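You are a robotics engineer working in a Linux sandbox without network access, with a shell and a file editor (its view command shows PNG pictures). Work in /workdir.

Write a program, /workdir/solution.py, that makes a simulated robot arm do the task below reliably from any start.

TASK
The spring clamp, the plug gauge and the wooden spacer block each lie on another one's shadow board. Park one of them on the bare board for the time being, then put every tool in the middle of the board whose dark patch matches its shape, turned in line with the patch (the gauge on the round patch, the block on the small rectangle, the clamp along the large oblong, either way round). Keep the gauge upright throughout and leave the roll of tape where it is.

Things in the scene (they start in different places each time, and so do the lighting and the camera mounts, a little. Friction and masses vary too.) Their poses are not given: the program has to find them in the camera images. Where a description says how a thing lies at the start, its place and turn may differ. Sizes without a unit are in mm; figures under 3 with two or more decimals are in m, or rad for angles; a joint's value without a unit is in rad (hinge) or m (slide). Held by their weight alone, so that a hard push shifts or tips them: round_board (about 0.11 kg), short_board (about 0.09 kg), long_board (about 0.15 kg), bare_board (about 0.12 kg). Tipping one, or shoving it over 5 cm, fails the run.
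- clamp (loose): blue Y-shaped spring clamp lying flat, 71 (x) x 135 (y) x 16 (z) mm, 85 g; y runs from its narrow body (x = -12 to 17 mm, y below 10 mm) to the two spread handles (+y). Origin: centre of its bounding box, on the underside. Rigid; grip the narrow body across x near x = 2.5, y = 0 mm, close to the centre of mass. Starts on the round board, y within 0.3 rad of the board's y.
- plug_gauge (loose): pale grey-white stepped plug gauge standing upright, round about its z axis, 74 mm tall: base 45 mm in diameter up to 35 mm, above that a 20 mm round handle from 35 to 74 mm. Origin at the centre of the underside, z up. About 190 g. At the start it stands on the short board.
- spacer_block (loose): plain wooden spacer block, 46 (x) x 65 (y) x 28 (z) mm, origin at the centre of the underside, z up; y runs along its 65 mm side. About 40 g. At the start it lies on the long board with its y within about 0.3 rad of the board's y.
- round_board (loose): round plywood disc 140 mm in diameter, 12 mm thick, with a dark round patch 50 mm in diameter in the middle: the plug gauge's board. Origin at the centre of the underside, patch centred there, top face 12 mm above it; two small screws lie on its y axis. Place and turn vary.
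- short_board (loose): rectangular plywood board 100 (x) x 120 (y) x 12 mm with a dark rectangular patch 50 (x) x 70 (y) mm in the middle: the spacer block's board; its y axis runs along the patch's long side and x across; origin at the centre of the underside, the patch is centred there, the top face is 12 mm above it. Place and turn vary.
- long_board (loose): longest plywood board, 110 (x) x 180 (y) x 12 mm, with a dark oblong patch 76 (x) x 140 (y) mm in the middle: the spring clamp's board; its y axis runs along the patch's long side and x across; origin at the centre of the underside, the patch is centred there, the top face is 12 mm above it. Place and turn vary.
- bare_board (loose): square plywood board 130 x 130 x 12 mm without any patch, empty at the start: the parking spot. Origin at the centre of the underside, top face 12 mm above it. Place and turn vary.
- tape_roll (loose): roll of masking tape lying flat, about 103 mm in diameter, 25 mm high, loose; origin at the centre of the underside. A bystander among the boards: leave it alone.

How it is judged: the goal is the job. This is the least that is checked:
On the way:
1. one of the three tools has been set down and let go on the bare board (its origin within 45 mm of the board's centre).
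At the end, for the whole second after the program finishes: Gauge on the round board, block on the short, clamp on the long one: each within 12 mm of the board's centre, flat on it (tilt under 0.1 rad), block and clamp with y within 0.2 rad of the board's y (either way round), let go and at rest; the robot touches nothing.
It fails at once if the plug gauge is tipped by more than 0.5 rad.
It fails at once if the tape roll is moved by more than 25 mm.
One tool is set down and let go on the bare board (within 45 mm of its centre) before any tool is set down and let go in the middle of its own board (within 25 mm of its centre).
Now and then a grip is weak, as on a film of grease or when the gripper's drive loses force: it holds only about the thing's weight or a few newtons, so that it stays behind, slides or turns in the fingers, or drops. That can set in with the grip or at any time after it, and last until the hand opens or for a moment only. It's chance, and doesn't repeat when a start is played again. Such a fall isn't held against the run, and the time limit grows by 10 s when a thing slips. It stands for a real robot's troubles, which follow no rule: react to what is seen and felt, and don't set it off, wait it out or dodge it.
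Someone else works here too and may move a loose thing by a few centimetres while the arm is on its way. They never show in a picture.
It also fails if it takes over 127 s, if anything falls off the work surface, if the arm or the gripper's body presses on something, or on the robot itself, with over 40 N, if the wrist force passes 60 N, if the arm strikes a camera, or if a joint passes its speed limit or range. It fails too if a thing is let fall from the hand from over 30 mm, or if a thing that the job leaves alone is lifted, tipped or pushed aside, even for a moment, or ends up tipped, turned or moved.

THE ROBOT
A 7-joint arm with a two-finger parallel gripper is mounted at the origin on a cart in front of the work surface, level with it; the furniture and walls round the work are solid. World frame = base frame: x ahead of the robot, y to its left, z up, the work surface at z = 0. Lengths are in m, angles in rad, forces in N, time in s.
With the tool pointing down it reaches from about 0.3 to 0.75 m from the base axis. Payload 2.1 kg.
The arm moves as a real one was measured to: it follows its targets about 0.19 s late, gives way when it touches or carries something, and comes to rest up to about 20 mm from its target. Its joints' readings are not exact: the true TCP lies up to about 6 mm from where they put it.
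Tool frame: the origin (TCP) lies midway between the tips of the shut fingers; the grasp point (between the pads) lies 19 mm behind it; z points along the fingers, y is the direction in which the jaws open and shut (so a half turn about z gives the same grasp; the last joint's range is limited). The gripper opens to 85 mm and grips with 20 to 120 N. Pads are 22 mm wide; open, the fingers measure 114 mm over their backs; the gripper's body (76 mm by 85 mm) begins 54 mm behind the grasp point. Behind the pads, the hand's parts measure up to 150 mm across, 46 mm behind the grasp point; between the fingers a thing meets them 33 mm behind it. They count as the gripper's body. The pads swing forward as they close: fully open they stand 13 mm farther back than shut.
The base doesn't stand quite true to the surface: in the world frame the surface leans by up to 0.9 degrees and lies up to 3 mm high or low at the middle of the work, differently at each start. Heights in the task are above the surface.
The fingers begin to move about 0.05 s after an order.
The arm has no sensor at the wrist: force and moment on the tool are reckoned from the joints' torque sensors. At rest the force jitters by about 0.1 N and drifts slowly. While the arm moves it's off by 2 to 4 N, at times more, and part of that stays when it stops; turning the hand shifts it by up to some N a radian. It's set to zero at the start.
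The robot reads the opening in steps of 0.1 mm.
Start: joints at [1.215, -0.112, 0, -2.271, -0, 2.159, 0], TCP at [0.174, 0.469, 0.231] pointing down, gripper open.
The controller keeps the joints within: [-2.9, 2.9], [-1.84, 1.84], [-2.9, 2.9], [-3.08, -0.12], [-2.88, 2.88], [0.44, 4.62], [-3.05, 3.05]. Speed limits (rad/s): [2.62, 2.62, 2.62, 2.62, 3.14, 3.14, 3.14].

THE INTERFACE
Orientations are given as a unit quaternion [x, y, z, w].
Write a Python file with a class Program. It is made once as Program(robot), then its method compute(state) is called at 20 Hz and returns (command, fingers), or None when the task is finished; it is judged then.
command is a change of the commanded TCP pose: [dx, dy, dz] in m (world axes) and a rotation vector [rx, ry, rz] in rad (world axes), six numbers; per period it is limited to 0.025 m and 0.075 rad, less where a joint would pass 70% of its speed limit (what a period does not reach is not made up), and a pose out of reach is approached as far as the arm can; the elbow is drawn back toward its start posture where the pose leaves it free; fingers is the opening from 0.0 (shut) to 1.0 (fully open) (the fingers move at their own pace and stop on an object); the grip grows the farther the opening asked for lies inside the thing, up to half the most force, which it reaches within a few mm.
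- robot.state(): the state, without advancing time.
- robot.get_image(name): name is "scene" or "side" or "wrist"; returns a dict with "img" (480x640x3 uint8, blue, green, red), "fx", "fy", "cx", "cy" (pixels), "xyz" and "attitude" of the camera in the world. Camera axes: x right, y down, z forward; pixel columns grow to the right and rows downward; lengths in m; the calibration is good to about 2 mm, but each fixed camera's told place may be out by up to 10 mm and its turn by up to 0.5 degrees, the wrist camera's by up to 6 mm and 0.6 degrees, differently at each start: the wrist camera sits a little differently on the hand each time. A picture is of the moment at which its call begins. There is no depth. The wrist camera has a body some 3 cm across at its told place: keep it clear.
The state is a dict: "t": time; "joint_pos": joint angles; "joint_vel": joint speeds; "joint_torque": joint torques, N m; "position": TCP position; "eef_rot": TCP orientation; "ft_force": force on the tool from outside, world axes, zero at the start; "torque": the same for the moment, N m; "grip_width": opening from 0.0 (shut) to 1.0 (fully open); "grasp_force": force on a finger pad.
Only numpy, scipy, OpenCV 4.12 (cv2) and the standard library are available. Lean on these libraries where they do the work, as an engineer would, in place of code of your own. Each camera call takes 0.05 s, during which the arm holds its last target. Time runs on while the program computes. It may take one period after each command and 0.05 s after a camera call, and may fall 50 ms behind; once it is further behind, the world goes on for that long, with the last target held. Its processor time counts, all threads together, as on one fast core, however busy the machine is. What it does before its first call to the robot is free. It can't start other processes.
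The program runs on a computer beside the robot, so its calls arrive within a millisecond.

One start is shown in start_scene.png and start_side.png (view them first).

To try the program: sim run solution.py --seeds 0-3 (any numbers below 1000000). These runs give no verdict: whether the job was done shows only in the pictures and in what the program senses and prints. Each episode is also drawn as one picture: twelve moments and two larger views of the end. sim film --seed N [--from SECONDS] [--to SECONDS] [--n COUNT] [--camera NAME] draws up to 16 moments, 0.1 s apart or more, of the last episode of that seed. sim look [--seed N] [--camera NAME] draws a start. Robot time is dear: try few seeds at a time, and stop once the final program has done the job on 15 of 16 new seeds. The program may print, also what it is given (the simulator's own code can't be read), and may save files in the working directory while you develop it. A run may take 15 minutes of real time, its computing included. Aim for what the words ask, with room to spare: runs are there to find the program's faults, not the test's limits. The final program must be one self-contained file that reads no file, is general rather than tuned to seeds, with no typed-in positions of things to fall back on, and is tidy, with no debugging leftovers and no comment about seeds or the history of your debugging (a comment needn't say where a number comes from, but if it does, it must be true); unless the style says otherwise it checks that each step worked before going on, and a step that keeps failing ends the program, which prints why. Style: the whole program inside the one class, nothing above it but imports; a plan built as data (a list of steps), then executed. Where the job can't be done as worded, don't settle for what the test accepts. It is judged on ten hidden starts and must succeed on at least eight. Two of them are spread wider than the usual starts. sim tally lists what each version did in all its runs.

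View /workdir/start_scene.png

View /workdir/start_side.png

```bash
cd /workdir; ls -la; sim --help; sim run --help; sim look --help; sim film --help; nproc; python3 -c "import cv2,scipy,numpy;print(cv2.__version__,scipy.__version__,numpy.__version__)"
```

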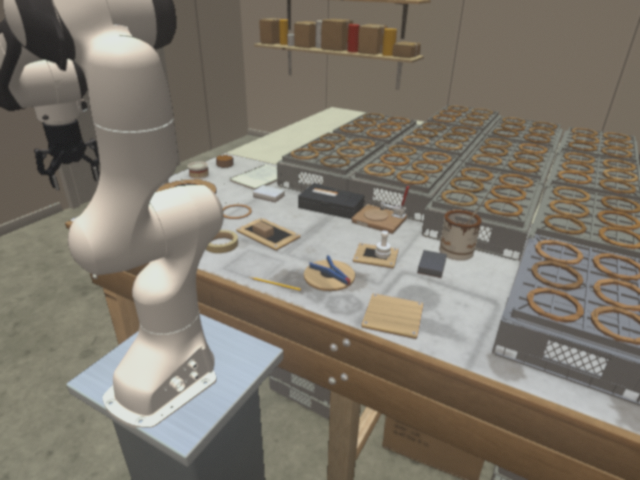

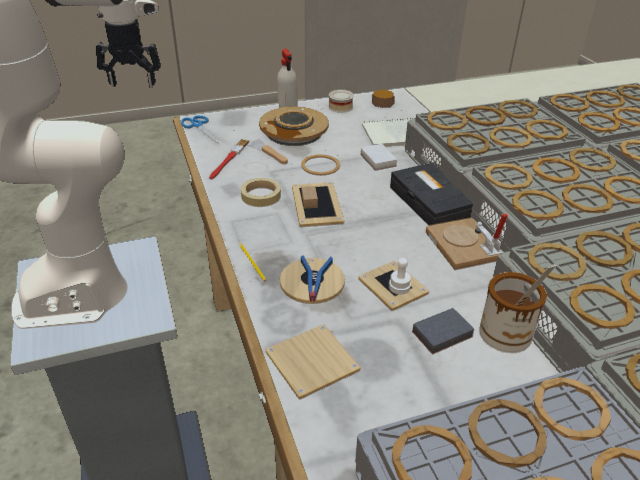

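```text
total 832
drwxr-xr-x  3 agent agent   4096 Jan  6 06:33 .
drwxr-xr-x 23 root  root    4096 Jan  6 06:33 ..
drwxr-xr-x  2 agent agent   4096 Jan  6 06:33 pics
-rw-r--r--  1 agent agent 378380 Jan  1  1970 start_scene.png
-rw-r--r--  1 agent agent 457980 Jan  1  1970 start_side.png
usage: sim [-h] {run,look,film,tally} ...

positional arguments:
  {run,look,film,tally}

options:
  -h, --help            show this help message and exit
usage: sim run [-h] [--seeds SEEDS] [--film] program

positional arguments:
  program

options:
  -h, --help     show this help message and exit
  --seeds SEEDS
  --film
usage: sim look [-h] [--seed SEED] [--camera CAMERA]

options:
  -h, --help       show this help message and exit
  --seed SEED
  --camera CAMERA
usage: sim film [-h] [--seed SEED] [--from START] [--to STOP] [--n N]
                [--camera CAMERA]

options:
  -h, --help       show this help message and exit
  --seed SEED
  --from START
  --to STOP
  --n N
  --camera CAMERA
4
4.12.0 1.16.1 2.3.5
```

```bash
cd /workdir; for s in 1 2 3 4 5 6; do sim look --seed $s --camera side; done; sim look --seed 1 --camera wrist; ls pics; sim tally
```

```text
picture: /workdir/pics/look_1.png
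picture: /workdir/pics/look_2.png
picture: /workdir/pics/look_3.png
picture: /workdir/pics/look_4.png
picture: /workdir/pics/look_5.png
picture: /workdir/pics/look_6.png
picture: /workdir/pics/look_7.png
look_1.png
look_2.png
look_3.png
look_4.png
look_5.png
look_6.png
look_7.png
no runs yet
```

```bash
cd /workdir; python3 -c "
import cv2,numpy as np
I=[cv2.imread(f'pics/look_{i}.png') for i in range(1,7)]
print(I[0].shape)
cv2.imwrite('m.png',np.vstack([np.hstack(I[:3]),np.hstack(I[3:])]))"
```

View /workdir/m.png

View /workdir/pics/look_7.png

```text
(480, 640, 3)
```

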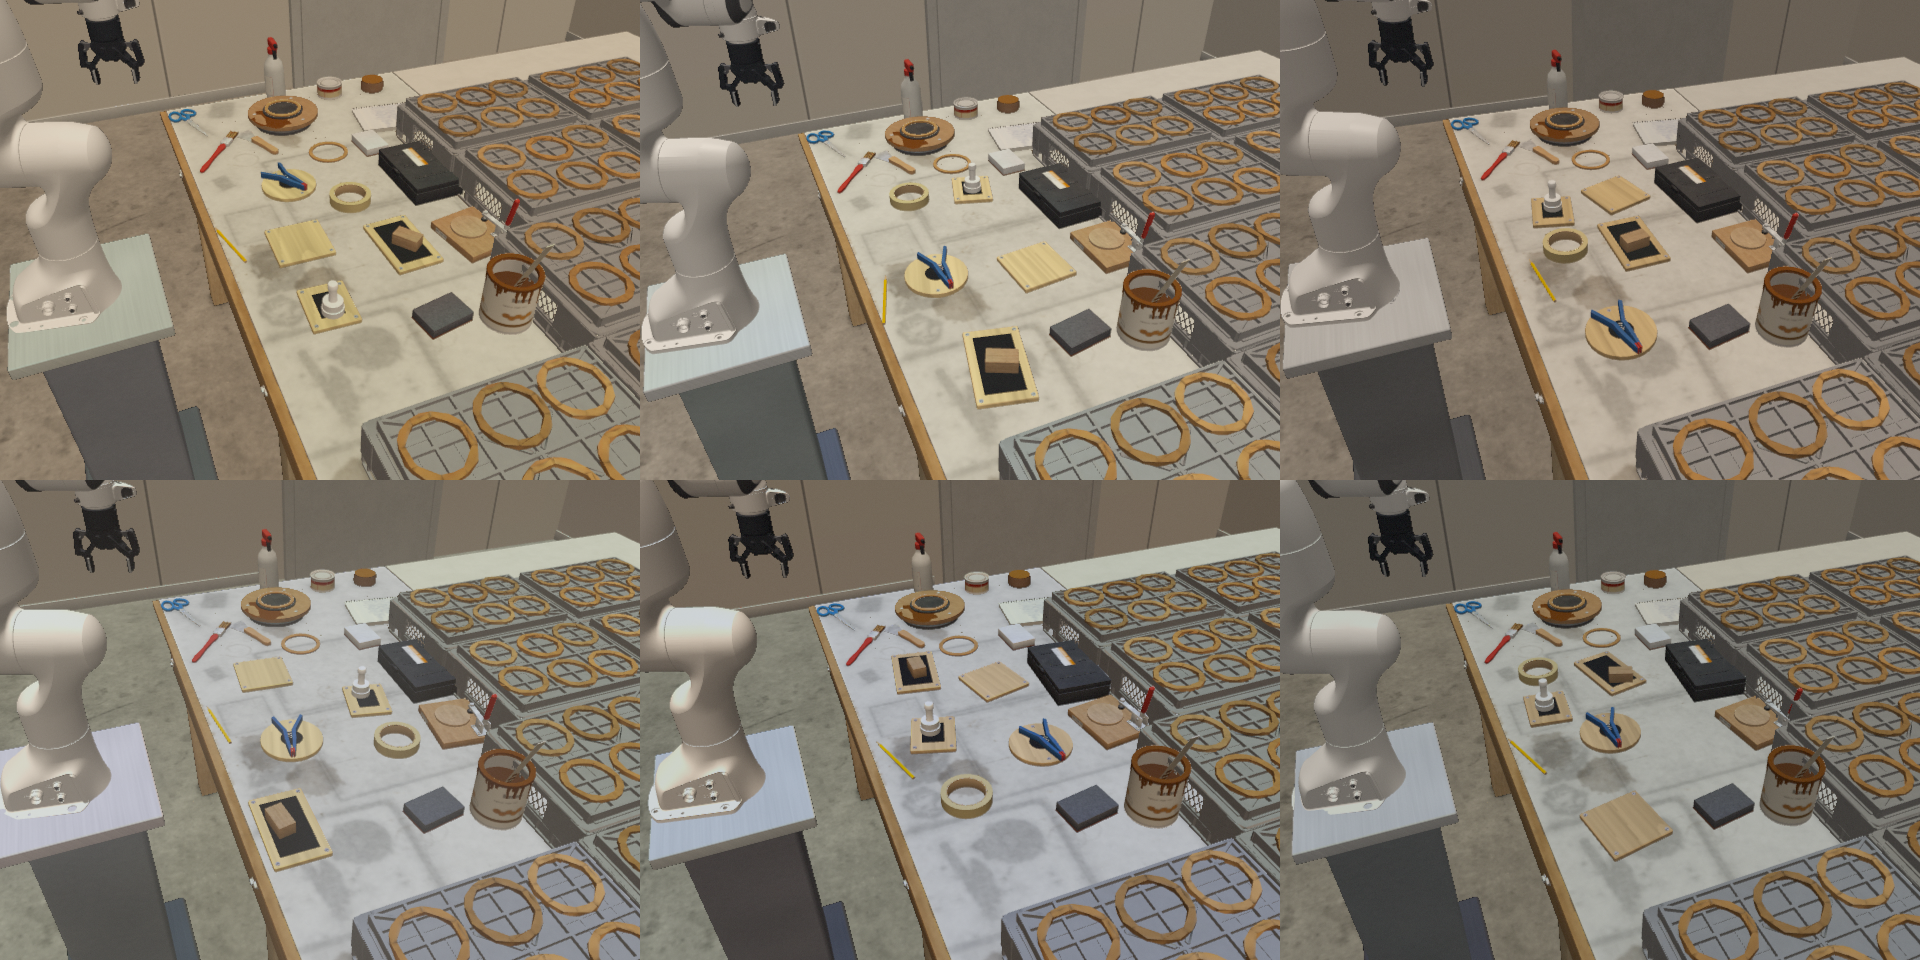

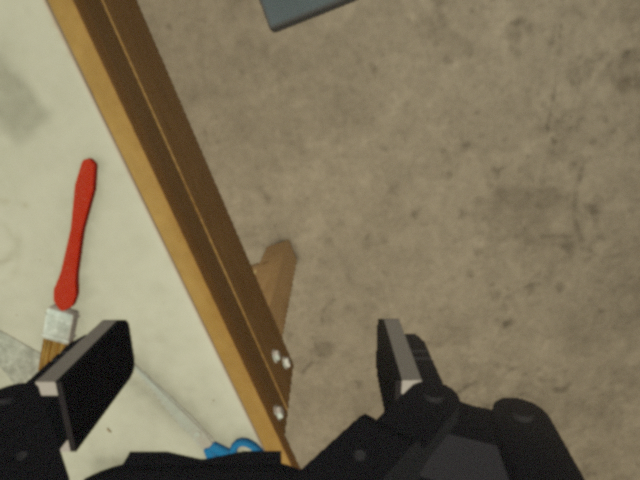

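```bash
cd /workdir; mkdir -p d; cat > probe.py <<'E'
import numpy as np, pickle, time, os
from scipy.spatial.transform import Rotation as R
class Program:
    def __init__(s, robot):
        s.r=robot; st=robot.state(); s.p=np.array(st['position']); s.R=R.from_quat(st['eef_rot']); s.g=s.run(); s.log=[]; s.im=[]; s.f=1.0
        np.set_printoptions(precision=4,suppress=True)
        print(st)
    def snap(s,n):
        d=s.r.get_image(n); d['name']=n; d['st']=s.r.state(); s.im.append(d)
        if n=='wrist':
            Rt=R.from_quat(d['st']['eef_rot'])
            print('wrist',Rt.inv().apply(np.array(d['xyz'])-d['st']['position']),(Rt.inv()*R.from_quat(d['attitude'])).as_rotvec(),d['fx'],d['cx'],d['cy'], 'err',np.array(d['st']['position'])-s.p,(Rt*s.R.inv()).as_rotvec(),np.array(d['st']['joint_pos']))
        else: print(n,{k:v for k,v in d.items() if k not in('img','st')})
    def go(s,p,yaw,T,w=16):
        p0=s.p.copy();R0=s.R; R1=R.from_euler('z',yaw)*R.from_euler('x',np.pi); rv=(R1*R0.inv()).as_rotvec(); n=int(T*20)
        for i in range(1,n+1):
            u=i/n;u=u*u*(3-2*u); pn=p0+(np.array(p)-p0)*u; Rn=R.from_rotvec(rv*u)*R0
            c=np.r_[pn-s.p,(Rn*s.R.inv()).as_rotvec()]; s.p=pn;s.R=Rn
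            yield c
        for i in range(w): yield np.zeros(6)
    def run(s):
        print(s.R.as_matrix())
        for n in('scene','side','wrist'): s.snap(n)
        yield from s.go([.42,.22,.36],0,3); s.snap('wrist')
        yield from s.go([.42,0,.36],0,1.5); s.snap('wrist')
        yield from s.go([.42,-.22,.36],0,1.5); s.snap('wrist'); s.snap('side'); s.snap('scene')
        yield from s.go([.5,-.1,.2],0,1.5); s.snap('wrist')
        for f in (.6,.3,0):
            s.f=f
            for i in range(16): yield np.zeros(6)
            s.snap('wrist')
        s.f=1
        yield from s.go([.5,.1,.2],1.2,1.5); s.snap('wrist')
        pickle.dump((s.im,s.log),open('d/probe_%d.pkl'%len(os.listdir('d')),'wb'))
    def compute(s,st):
        s.log.append((st,s.p.copy(),s.R.as_quat()))
        c=next(s.g,None)
        return None if c is None else (c,s.f)
E
sim run probe.py --seeds 2; ls d pics
```

```text
seed 2: ran (17.35 s)
  peaks (forces smoothed over 0.04 s; joint_speed as a share of its limit): {'wrist_N': 0.92, 'joint_speed': 0.25}
  printed:
    {'t': 0.0, 'joint_pos': array([ 1.215 , -0.1076,  0.    , -2.2713, -0.    ,  2.1592,  0.    ]), 'joint_vel': array([ 0.0005,  0.0003,  0.0002, -0.0011,  0.0003, -0.    , -0.0001]), 'joint_torque': array([ -0.0444, -27.7181,  -0.1516,  23.2124,   0.6618,   2.5056,
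             0.0046]), 'position': array([0.174 , 0.4681, 0.2291]), 'eef_rot': array([ 0.8211,  0.5708, -0.0019,  0.0013]), 'ft_force': array([0., 0., 0.]), 'torque': array([ 0.0007,  0.0037, -0.002 ]), 'grasp_force': 0.0, 'grip_width': 0.9998126463700234}
    [[ 0.3483  0.9374 -0.0016]
     [ 0.9374 -0.3483 -0.0042]
     [-0.0045  0.     -1.    ]]
    scene {'fx': 451.221845731446, 'fy': 451.221845731446, 'cx': 323.29081855003164, 'cy': 241.94901573463017, 'xyz': array([-0.4682, -0.6078,  0.6717]), 'attitude': array([ 0.7414, -0.4449,  0.2541, -0.4333]), 'name': 'scene'}
    side {'fx': 606.703030278369, 'fy': 606.703030278369, 'cx': 330.33239226244564, 'cy': 245.32653428235025, 'xyz': array([ 0.1442, -1.0516,  0.8352]), 'attitude': array([ 0.8733, -0.1713,  0.0797, -0.4491]), 'name': 'side'}
    wrist [-0.0735 -0.0216 -0.1424] [-0.2328  0.2305 -1.5599] 414.4151282643803 324.2028107795427 239.102131180033 err [-0. -0.  0.] [ 0.  0. -0.] [ 1.215  -0.1076  0.     -2.2713  0.      2.1592  0.    ]
    wrist [-0.0735 -0.0216 -0.1424] [-0.232   0.2308 -1.5602] 414.4151282643803 324.2028107795427 239.102131180033 err [-0.0004  0.0009 -0.005 ] [ 0.0133 -0.0154  0.0199] [ 0.6535 -0.2935 -0.1522 -2.1376 -0.0413  1.8669  0.499 ]
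    wrist [-0.0734 -0.0217 -0.1424] [-0.2324  0.2308 -1.5598] 414.4151282643803 324.2028107795427 239.102131180033 err [ 0.0067  0.0003 -0.0015] [-0.0084 -0.0086 -0.0166] [ 0.2652 -0.4398 -0.2179 -2.2516 -0.1047  1.8275  0.11  ]
    wrist [-0.0735 -0.0216 -0.1424] [-0.2329  0.2306 -1.56  ] 414.4151282643803 324.2028107795427 239.102131180033 err [-0.0067  0.0039 -0.0035] [-0.0017  0.0082 -0.0158] [-0.163  -0.3047 -0.2785 -2.1289 -0.0904  1.8275 -0.3898]
    side {'fx': 606.703030278369, 'fy': 606.703030278369, 'cx': 330.33239226244564, 'cy': 245.32653428235025, 'xyz': array([ 0.1442, -1.0516,  0.8352]), 'attitude': array([ 0.8733, -0.1713,  0.0797, -0.4491]), 'name': 'side'}
    scene {'fx': 451.221845731446, 'fy': 451.221845731446, 'cx': 323.29081855003164, 'cy': 241.94901573463017, 'xyz': array([-0.4682, -0.6078,  0.6717]), 'attitude': array([ 0.7414, -0.4449,  0.2541, -0.4333]), 'name': 'scene'}
    wrist [-0.0735 -0.0216 -0.1424] [-0.2328  0.2305 -1.56  ] 414.4151282643803 324.2028107795427 239.102131180033 err [-0.0039 -0.0032 -0.0019] [-0.0043  0.0136  0.0216] [-0.1699 -0.0412 -0.0319 -2.2785 -0.0106  2.2249 -0.217 ]
    wrist [-0.0735 -0.0215 -0.1424] [-0.2328  0.2305 -1.5599] 414.4151282643803 324.2028107795427 239.102131180033 err [-0.0038 -0.0029 -0.0019] [-0.0041  0.0135  0.0218] [-0.1699 -0.0412 -0.0315 -2.2785 -0.0103  2.225  -0.2169]
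    wrist [-0.0735 -0.0215 -0.1424] [-0.2328  0.2305 -1.5599] 414.4151282643803 324.2028107795427 239.102131180033 err [-0.0037 -0.0023 -0.0019] [-0.0041  0.0135  0.0224] [-0.1699 -0.0412 -0.0303 -2.2785 -0.0102  2.225  -0.2164]
    wrist [-0.0735 -0.0216 -0.1424] [-0.2328  0.2305 -1.5599] 414.4151282643803 324.2028107795427 239.102131180033 err [-0.0036 -0.0019 -0.0019] [-0.0041  0.0135  0.0228] [-0.1699 -0.0412 -0.0295 -2.2785 -0.0101  2.225  -0.216 ]
    wrist [-0.0735 -0.0216 -0.1424] [-0.2328  0.2304 -1.5599] 414.4151282643803 324.2028107795427 239.102131180033 err [-0.0054 -0.0022 -0.0048] [-0.01    0.0151 -0.0179] [ 0.0825 -0.0417  0.1148 -2.2859 -0.0024  2.2277 -0.9834]
seed 2 drawn, picture: /workdir/pics/film_1_2.png
1 run
d:
probe_0.pkl

pics:
film_1_2.png
look_1.png
look_2.png
look_3.png
look_4.png
look_5.png
look_6.png
look_7.png
```

```bash
cd /workdir; python3 -c "
import cv2,numpy as np,pickle
im,log=pickle.load(open('d/probe_0.pkl','rb'))
I=[d['img'] for d in im[3:]]
print(len(I))
I=[I[i] for i in (0,1,2,3,5,6,7,8,9)]
cv2.imwrite('m.png',np.vstack([np.hstack(I[:3]),np.hstack(I[3:6]),np.hstack(I[6:9])]))
np.set_printoptions(precision=4,suppress=True,linewidth=200)
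for st,p,q in log[::4]: print(round(st['t'],2),p,st['position']-p,st['ft_force'].round(1),round(st['grip_width'],3),round(st['grasp_force'],1))
"
```

View /workdir/m.png

```text
10
0.0 [0.174  0.4681 0.2291] [0. 0. 0.] [0. 0. 0.] 1.0 0.0
0.35 [0.1771 0.4649 0.2307] [-0.0031  0.0032 -0.0017] [ 0.  -0.4 -0.1] 1.0 0.0
0.55 [0.1859 0.456  0.2354] [-0.0095  0.0111 -0.0064] [-1.2 -0.8  0.7] 1.0 0.0
0.75 [0.1995 0.4423 0.2427] [-0.0123  0.0208 -0.0126] [ 0.6 -0.9 -1.4] 1.0 0.0
0.95 [0.2171 0.4246 0.252 ] [-0.0137  0.0278 -0.0159] [-0.8  1.2  1.4] 1.0 0.0
1.15 [0.2377 0.4038 0.263 ] [-0.0161  0.0311 -0.0163] [-0.6 -0.5 -0.4] 1.0 0.0
1.35 [0.2606 0.3808 0.2752] [-0.0183  0.0331 -0.0163] [-0.7 -0.6 -0.1] 1.0 0.0
1.55 [0.2847 0.3564 0.288 ] [-0.019   0.0337 -0.0165] [-0.7 -1.6 -1. ] 1.0 0.0
1.75 [0.3093 0.3317 0.3011] [-0.0195  0.0325 -0.0176] [-0.4 -3.6 -1.6] 1.0 0.0
1.95 [0.3334 0.3073 0.3139] [-0.0207  0.0296 -0.0198] [-1.  -0.1 -2.4] 1.0 0.0
2.15 [0.3562 0.2843 0.3261] [-0.0206  0.0272 -0.0197] [-1.3 -1.2  0.6] 1.0 0.0
2.35 [0.3768 0.2635 0.337 ] [-0.0187  0.025  -0.0183] [-0.4 -1.3 -0.5] 1.0 0.0
2.55 [0.3944 0.2458 0.3464] [-0.0168  0.0215 -0.0158] [-2.  -0.6 -0.5] 1.0 0.0
2.75 [0.408  0.2321 0.3536] [-0.015   0.0168 -0.0121] [-0.4  1.3  0.2] 1.0 0.0
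2.95 [0.4169 0.2232 0.3583] [-0.0117  0.0117 -0.0085] [-0.8 -1.2 -1.2] 1.0 0.0
3.15 [0.42 0.22 0.36] [-0.0058  0.006  -0.006 ] [ 0.6 -1.4  0.6] 1.0 0.0
3.35 [0.42 0.22 0.36] [-0.0014  0.0021 -0.005 ] [ 1.  -1.8  0.4] 1.0 0.0
3.55 [0.42 0.22 0.36] [-0.0007  0.0016 -0.0052] [ 0.3 -2.4  0.6] 1.0 0.0
3.75 [0.42 0.22 0.36] [-0.0007  0.0015 -0.0051] [-0.7 -1.9  1.4] 1.0 0.0
3.95 [0.42 0.22 0.36] [-0.0005  0.001  -0.005 ] [-0.9 -1.2  1.9] 1.0 0.0
4.2 [0.42   0.2093 0.36  ] [-0.0001  0.0107 -0.0049] [-2.  -0.4  2.3] 1.0 0.0
4.4 [0.42   0.1814 0.36  ] [ 0.0024  0.0301 -0.0055] [1.9 0.8 1.1] 1.0 0.0
4.6 [0.42   0.1426 0.36  ] [ 0.0077  0.0462 -0.0048] [ 0.4 -1.4 -1. ] 1.0 0.0
4.8 [0.42  0.099 0.36 ] [ 0.0112  0.0493 -0.0034] [-0.6  0.1 -0.7] 1.0 0.0
5.0 [0.42  0.057 0.36 ] [ 0.0114  0.045  -0.002 ] [-1.2  0.3 -2.8] 1.0 0.0
5.2 [0.42   0.0229 0.36  ] [ 0.0102  0.0366 -0.0015] [-2.4 -1.9 -0.4] 1.0 0.0
5.4 [0.42   0.0028 0.36  ] [ 0.0092  0.0235 -0.0017] [ 0.1 -1.4  1.6] 1.0 0.0
5.6 [0.42 0.   0.36] [ 0.0085  0.0079 -0.0019] [-0.3 -1.7 -0.8] 1.0 0.0
5.8 [0.42 0.   0.36] [ 0.0081  0.003  -0.0023] [-1.2 -1.6  1.4] 1.0 0.0
6.0 [0.42 0.   0.36] [ 0.0075  0.0026 -0.002 ] [-1.3 -0.3  0.9] 1.0 0.0
6.2 [0.42 0.   0.36] [ 0.007   0.0012 -0.0017] [ 0.4 -0.9  0.2] 1.0 0.0
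6.45 [ 0.42   -0.0028  0.36  ] [ 0.0064  0.0029 -0.0014] [-0.1 -2.  -0.7] 1.0 0.0
6.65 [ 0.42   -0.0229  0.36  ] [ 0.0062  0.0187 -0.0014] [-0.7  0.8  0.3] 1.0 0.0
6.85 [ 0.42  -0.057  0.36 ] [ 0.0056  0.0338 -0.0015] [-0.1  0.8 -0. ] 1.0 0.0
7.05 [ 0.42  -0.099  0.36 ] [ 0.0026  0.0433 -0.0027] [-0.9 -1.2 -0.4] 1.0 0.0
7.25 [ 0.42   -0.1426  0.36  ] [-0.0032  0.0468 -0.0041] [-2.3 -1.1  1.1] 1.0 0.0
7.45 [ 0.42   -0.1814  0.36  ] [-0.0063  0.0439 -0.0034] [-1.7 -0.6 -2.1] 1.0 0.0
7.65 [ 0.42   -0.2093  0.36  ] [-0.0073  0.0343 -0.0032] [-1.1 -1.9 -1.8] 1.0 0.0
7.85 [ 0.42 -0.22  0.36] [-0.0075  0.0173 -0.0036] [-1.9 -0.8 -0.5] 1.0 0.0
8.05 [ 0.42 -0.22  0.36] [-0.007   0.0047 -0.0043] [0.2 0.6 0.4] 1.0 0.0
8.25 [ 0.42 -0.22  0.36] [-0.0066  0.0033 -0.0042] [-2.  -0.4  0.1] 1.0 0.0
8.45 [ 0.42 -0.22  0.36] [-0.0064  0.0041 -0.0036] [ 0.4 -1.3 -0.6] 1.0 0.0
8.65 [ 0.42 -0.22  0.36] [-0.0066  0.0039 -0.0034] [-0.1 -2.5 -0.5] 1.0 0.0
9.0 [ 0.4239 -0.2142  0.3522] [-0.0104 -0.0018  0.004 ] [ 0.1 -2.1 -0.1] 1.0 0.0
9.2 [ 0.434  -0.199   0.3319] [-0.0142 -0.0121  0.0204] [-2.4 -1.9 -0.5] 1.0 0.0
9.4 [ 0.4482 -0.1778  0.3037] [-0.0154 -0.0189  0.0299] [-1.3 -1.9  0.1] 1.0 0.0
9.6 [ 0.464 -0.154  0.272] [-0.0165 -0.0219  0.0315] [-1.2 -1.8 -0.7] 1.0 0.0
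9.8 [ 0.4793 -0.1311  0.2415] [-0.0169 -0.0224  0.0294] [-2.6 -2.2 -0.5] 1.0 0.0
10.0 [ 0.4917 -0.1125  0.2166] [-0.0153 -0.0196  0.0237] [-2.4 -1.2  0.7] 1.0 0.0
10.2 [ 0.499  -0.1015  0.202 ] [-0.0109 -0.0126  0.0136] [-0.3 -0.8 -0. ] 1.0 0.0
10.4 [ 0.5 -0.1  0.2] [-0.0051 -0.0043  0.0009] [-1.4 -1.4  0.4] 1.0 0.0
10.6 [ 0.5 -0.1  0.2] [-0.0041 -0.0032 -0.002 ] [-1.8 -2.5 -0.3] 1.0 0.0
10.8 [ 0.5 -0.1  0.2] [-0.0039 -0.0032 -0.0019] [-0.7 -1.8  0. ] 1.0 0.0
11.0 [ 0.5 -0.1  0.2] [-0.0039 -0.0032 -0.0019] [-0.5 -2.8 -0.6] 1.0 0.0
11.25 [ 0.5 -0.1  0.2] [-0.0038 -0.0032 -0.0019] [-0.8 -2.5 -0.1] 0.935 0.0
11.45 [ 0.5 -0.1  0.2] [-0.0038 -0.0032 -0.0019] [-1.  -2.8  0.2] 0.611 0.0
11.65 [ 0.5 -0.1  0.2] [-0.0038 -0.0031 -0.0019] [-1.  -2.8  0.1] 0.6 0.0
11.85 [ 0.5 -0.1  0.2] [-0.0038 -0.0031 -0.0019] [-0.2 -2.7  0.4] 0.6 0.0
12.1 [ 0.5 -0.1  0.2] [-0.0038 -0.0028 -0.0019] [ 0.2 -2.9  0.3] 0.531 0.0
12.3 [ 0.5 -0.1  0.2] [-0.0037 -0.0027 -0.0019] [ 0.4 -2.5  0.3] 0.3 0.0
12.5 [ 0.5 -0.1  0.2] [-0.0037 -0.0026 -0.0019] [ 0.6 -3.   0. ] 0.3 0.0
12.7 [ 0.5 -0.1  0.2] [-0.0037 -0.0024 -0.0019] [-0.2 -3.6  0.5] 0.3 0.0
12.95 [ 0.5 -0.1  0.2] [-0.0037 -0.0023 -0.0019] [-0.3 -3.5  0.4] 0.23 0.0
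13.15 [ 0.5 -0.1  0.2] [-0.0036 -0.0022 -0.0019] [-0.6 -3.5  0.5] 0.0 0.0
13.35 [ 0.5 -0.1  0.2] [-0.0036 -0.0021 -0.0019] [-0.7 -3.5  0.5] 0.0 0.0
13.55 [ 0.5 -0.1  0.2] [-0.0036 -0.002  -0.0019] [-1.4 -3.4  0.7] 0.0 0.0
13.8 [ 0.5    -0.0975  0.2   ] [-0.0036 -0.0044 -0.0019] [-0.3 -3.2 -0.1] 0.069 0.0
14.0 [ 0.5    -0.0792  0.2   ] [-0.0028 -0.019  -0.0019] [-2.5 -3.2 -1.2] 0.419 0.0
14.2 [ 0.5    -0.0481  0.2   ] [ 0.0001 -0.0325 -0.0021] [-1.2 -1.2  0.2] 0.765 0.0
14.4 [ 0.5  -0.01  0.2 ] [ 0.0025 -0.0386 -0.0037] [-0.4 -2.5  0.4] 1.0 0.0
14.6 [0.5    0.0296 0.2   ] [ 0.0035 -0.0381 -0.0049] [ 0.6 -1.6 -0.2] 1.0 0.0
14.8 [0.5    0.0649 0.2   ] [ 0.0025 -0.0332 -0.005 ] [-1.6 -1.8 -0.9] 1.0 0.0
15.0 [0.5    0.0903 0.2   ] [-0.0007 -0.0242 -0.0049] [-1.  -0.5 -0.3] 1.0 0.0
15.2 [0.5 0.1 0.2] [-0.0039 -0.0106 -0.0049] [-0.  -0.6 -1.5] 1.0 0.0
15.4 [0.5 0.1 0.2] [-0.0053 -0.0024 -0.0048] [ 2.1 -1.6  1.8] 1.0 0.0
15.6 [0.5 0.1 0.2] [-0.0054 -0.0023 -0.0048] [-0.3 -0.   2.2] 1.0 0.0
15.8 [0.5 0.1 0.2] [-0.0054 -0.0023 -0.0048] [-0.4 -0.2  1.5] 1.0 0.0
16.0 [0.5 0.1 0.2] [-0.0054 -0.0022 -0.0048] [-0.6 -0.   2.2] 1.0 0.0
```

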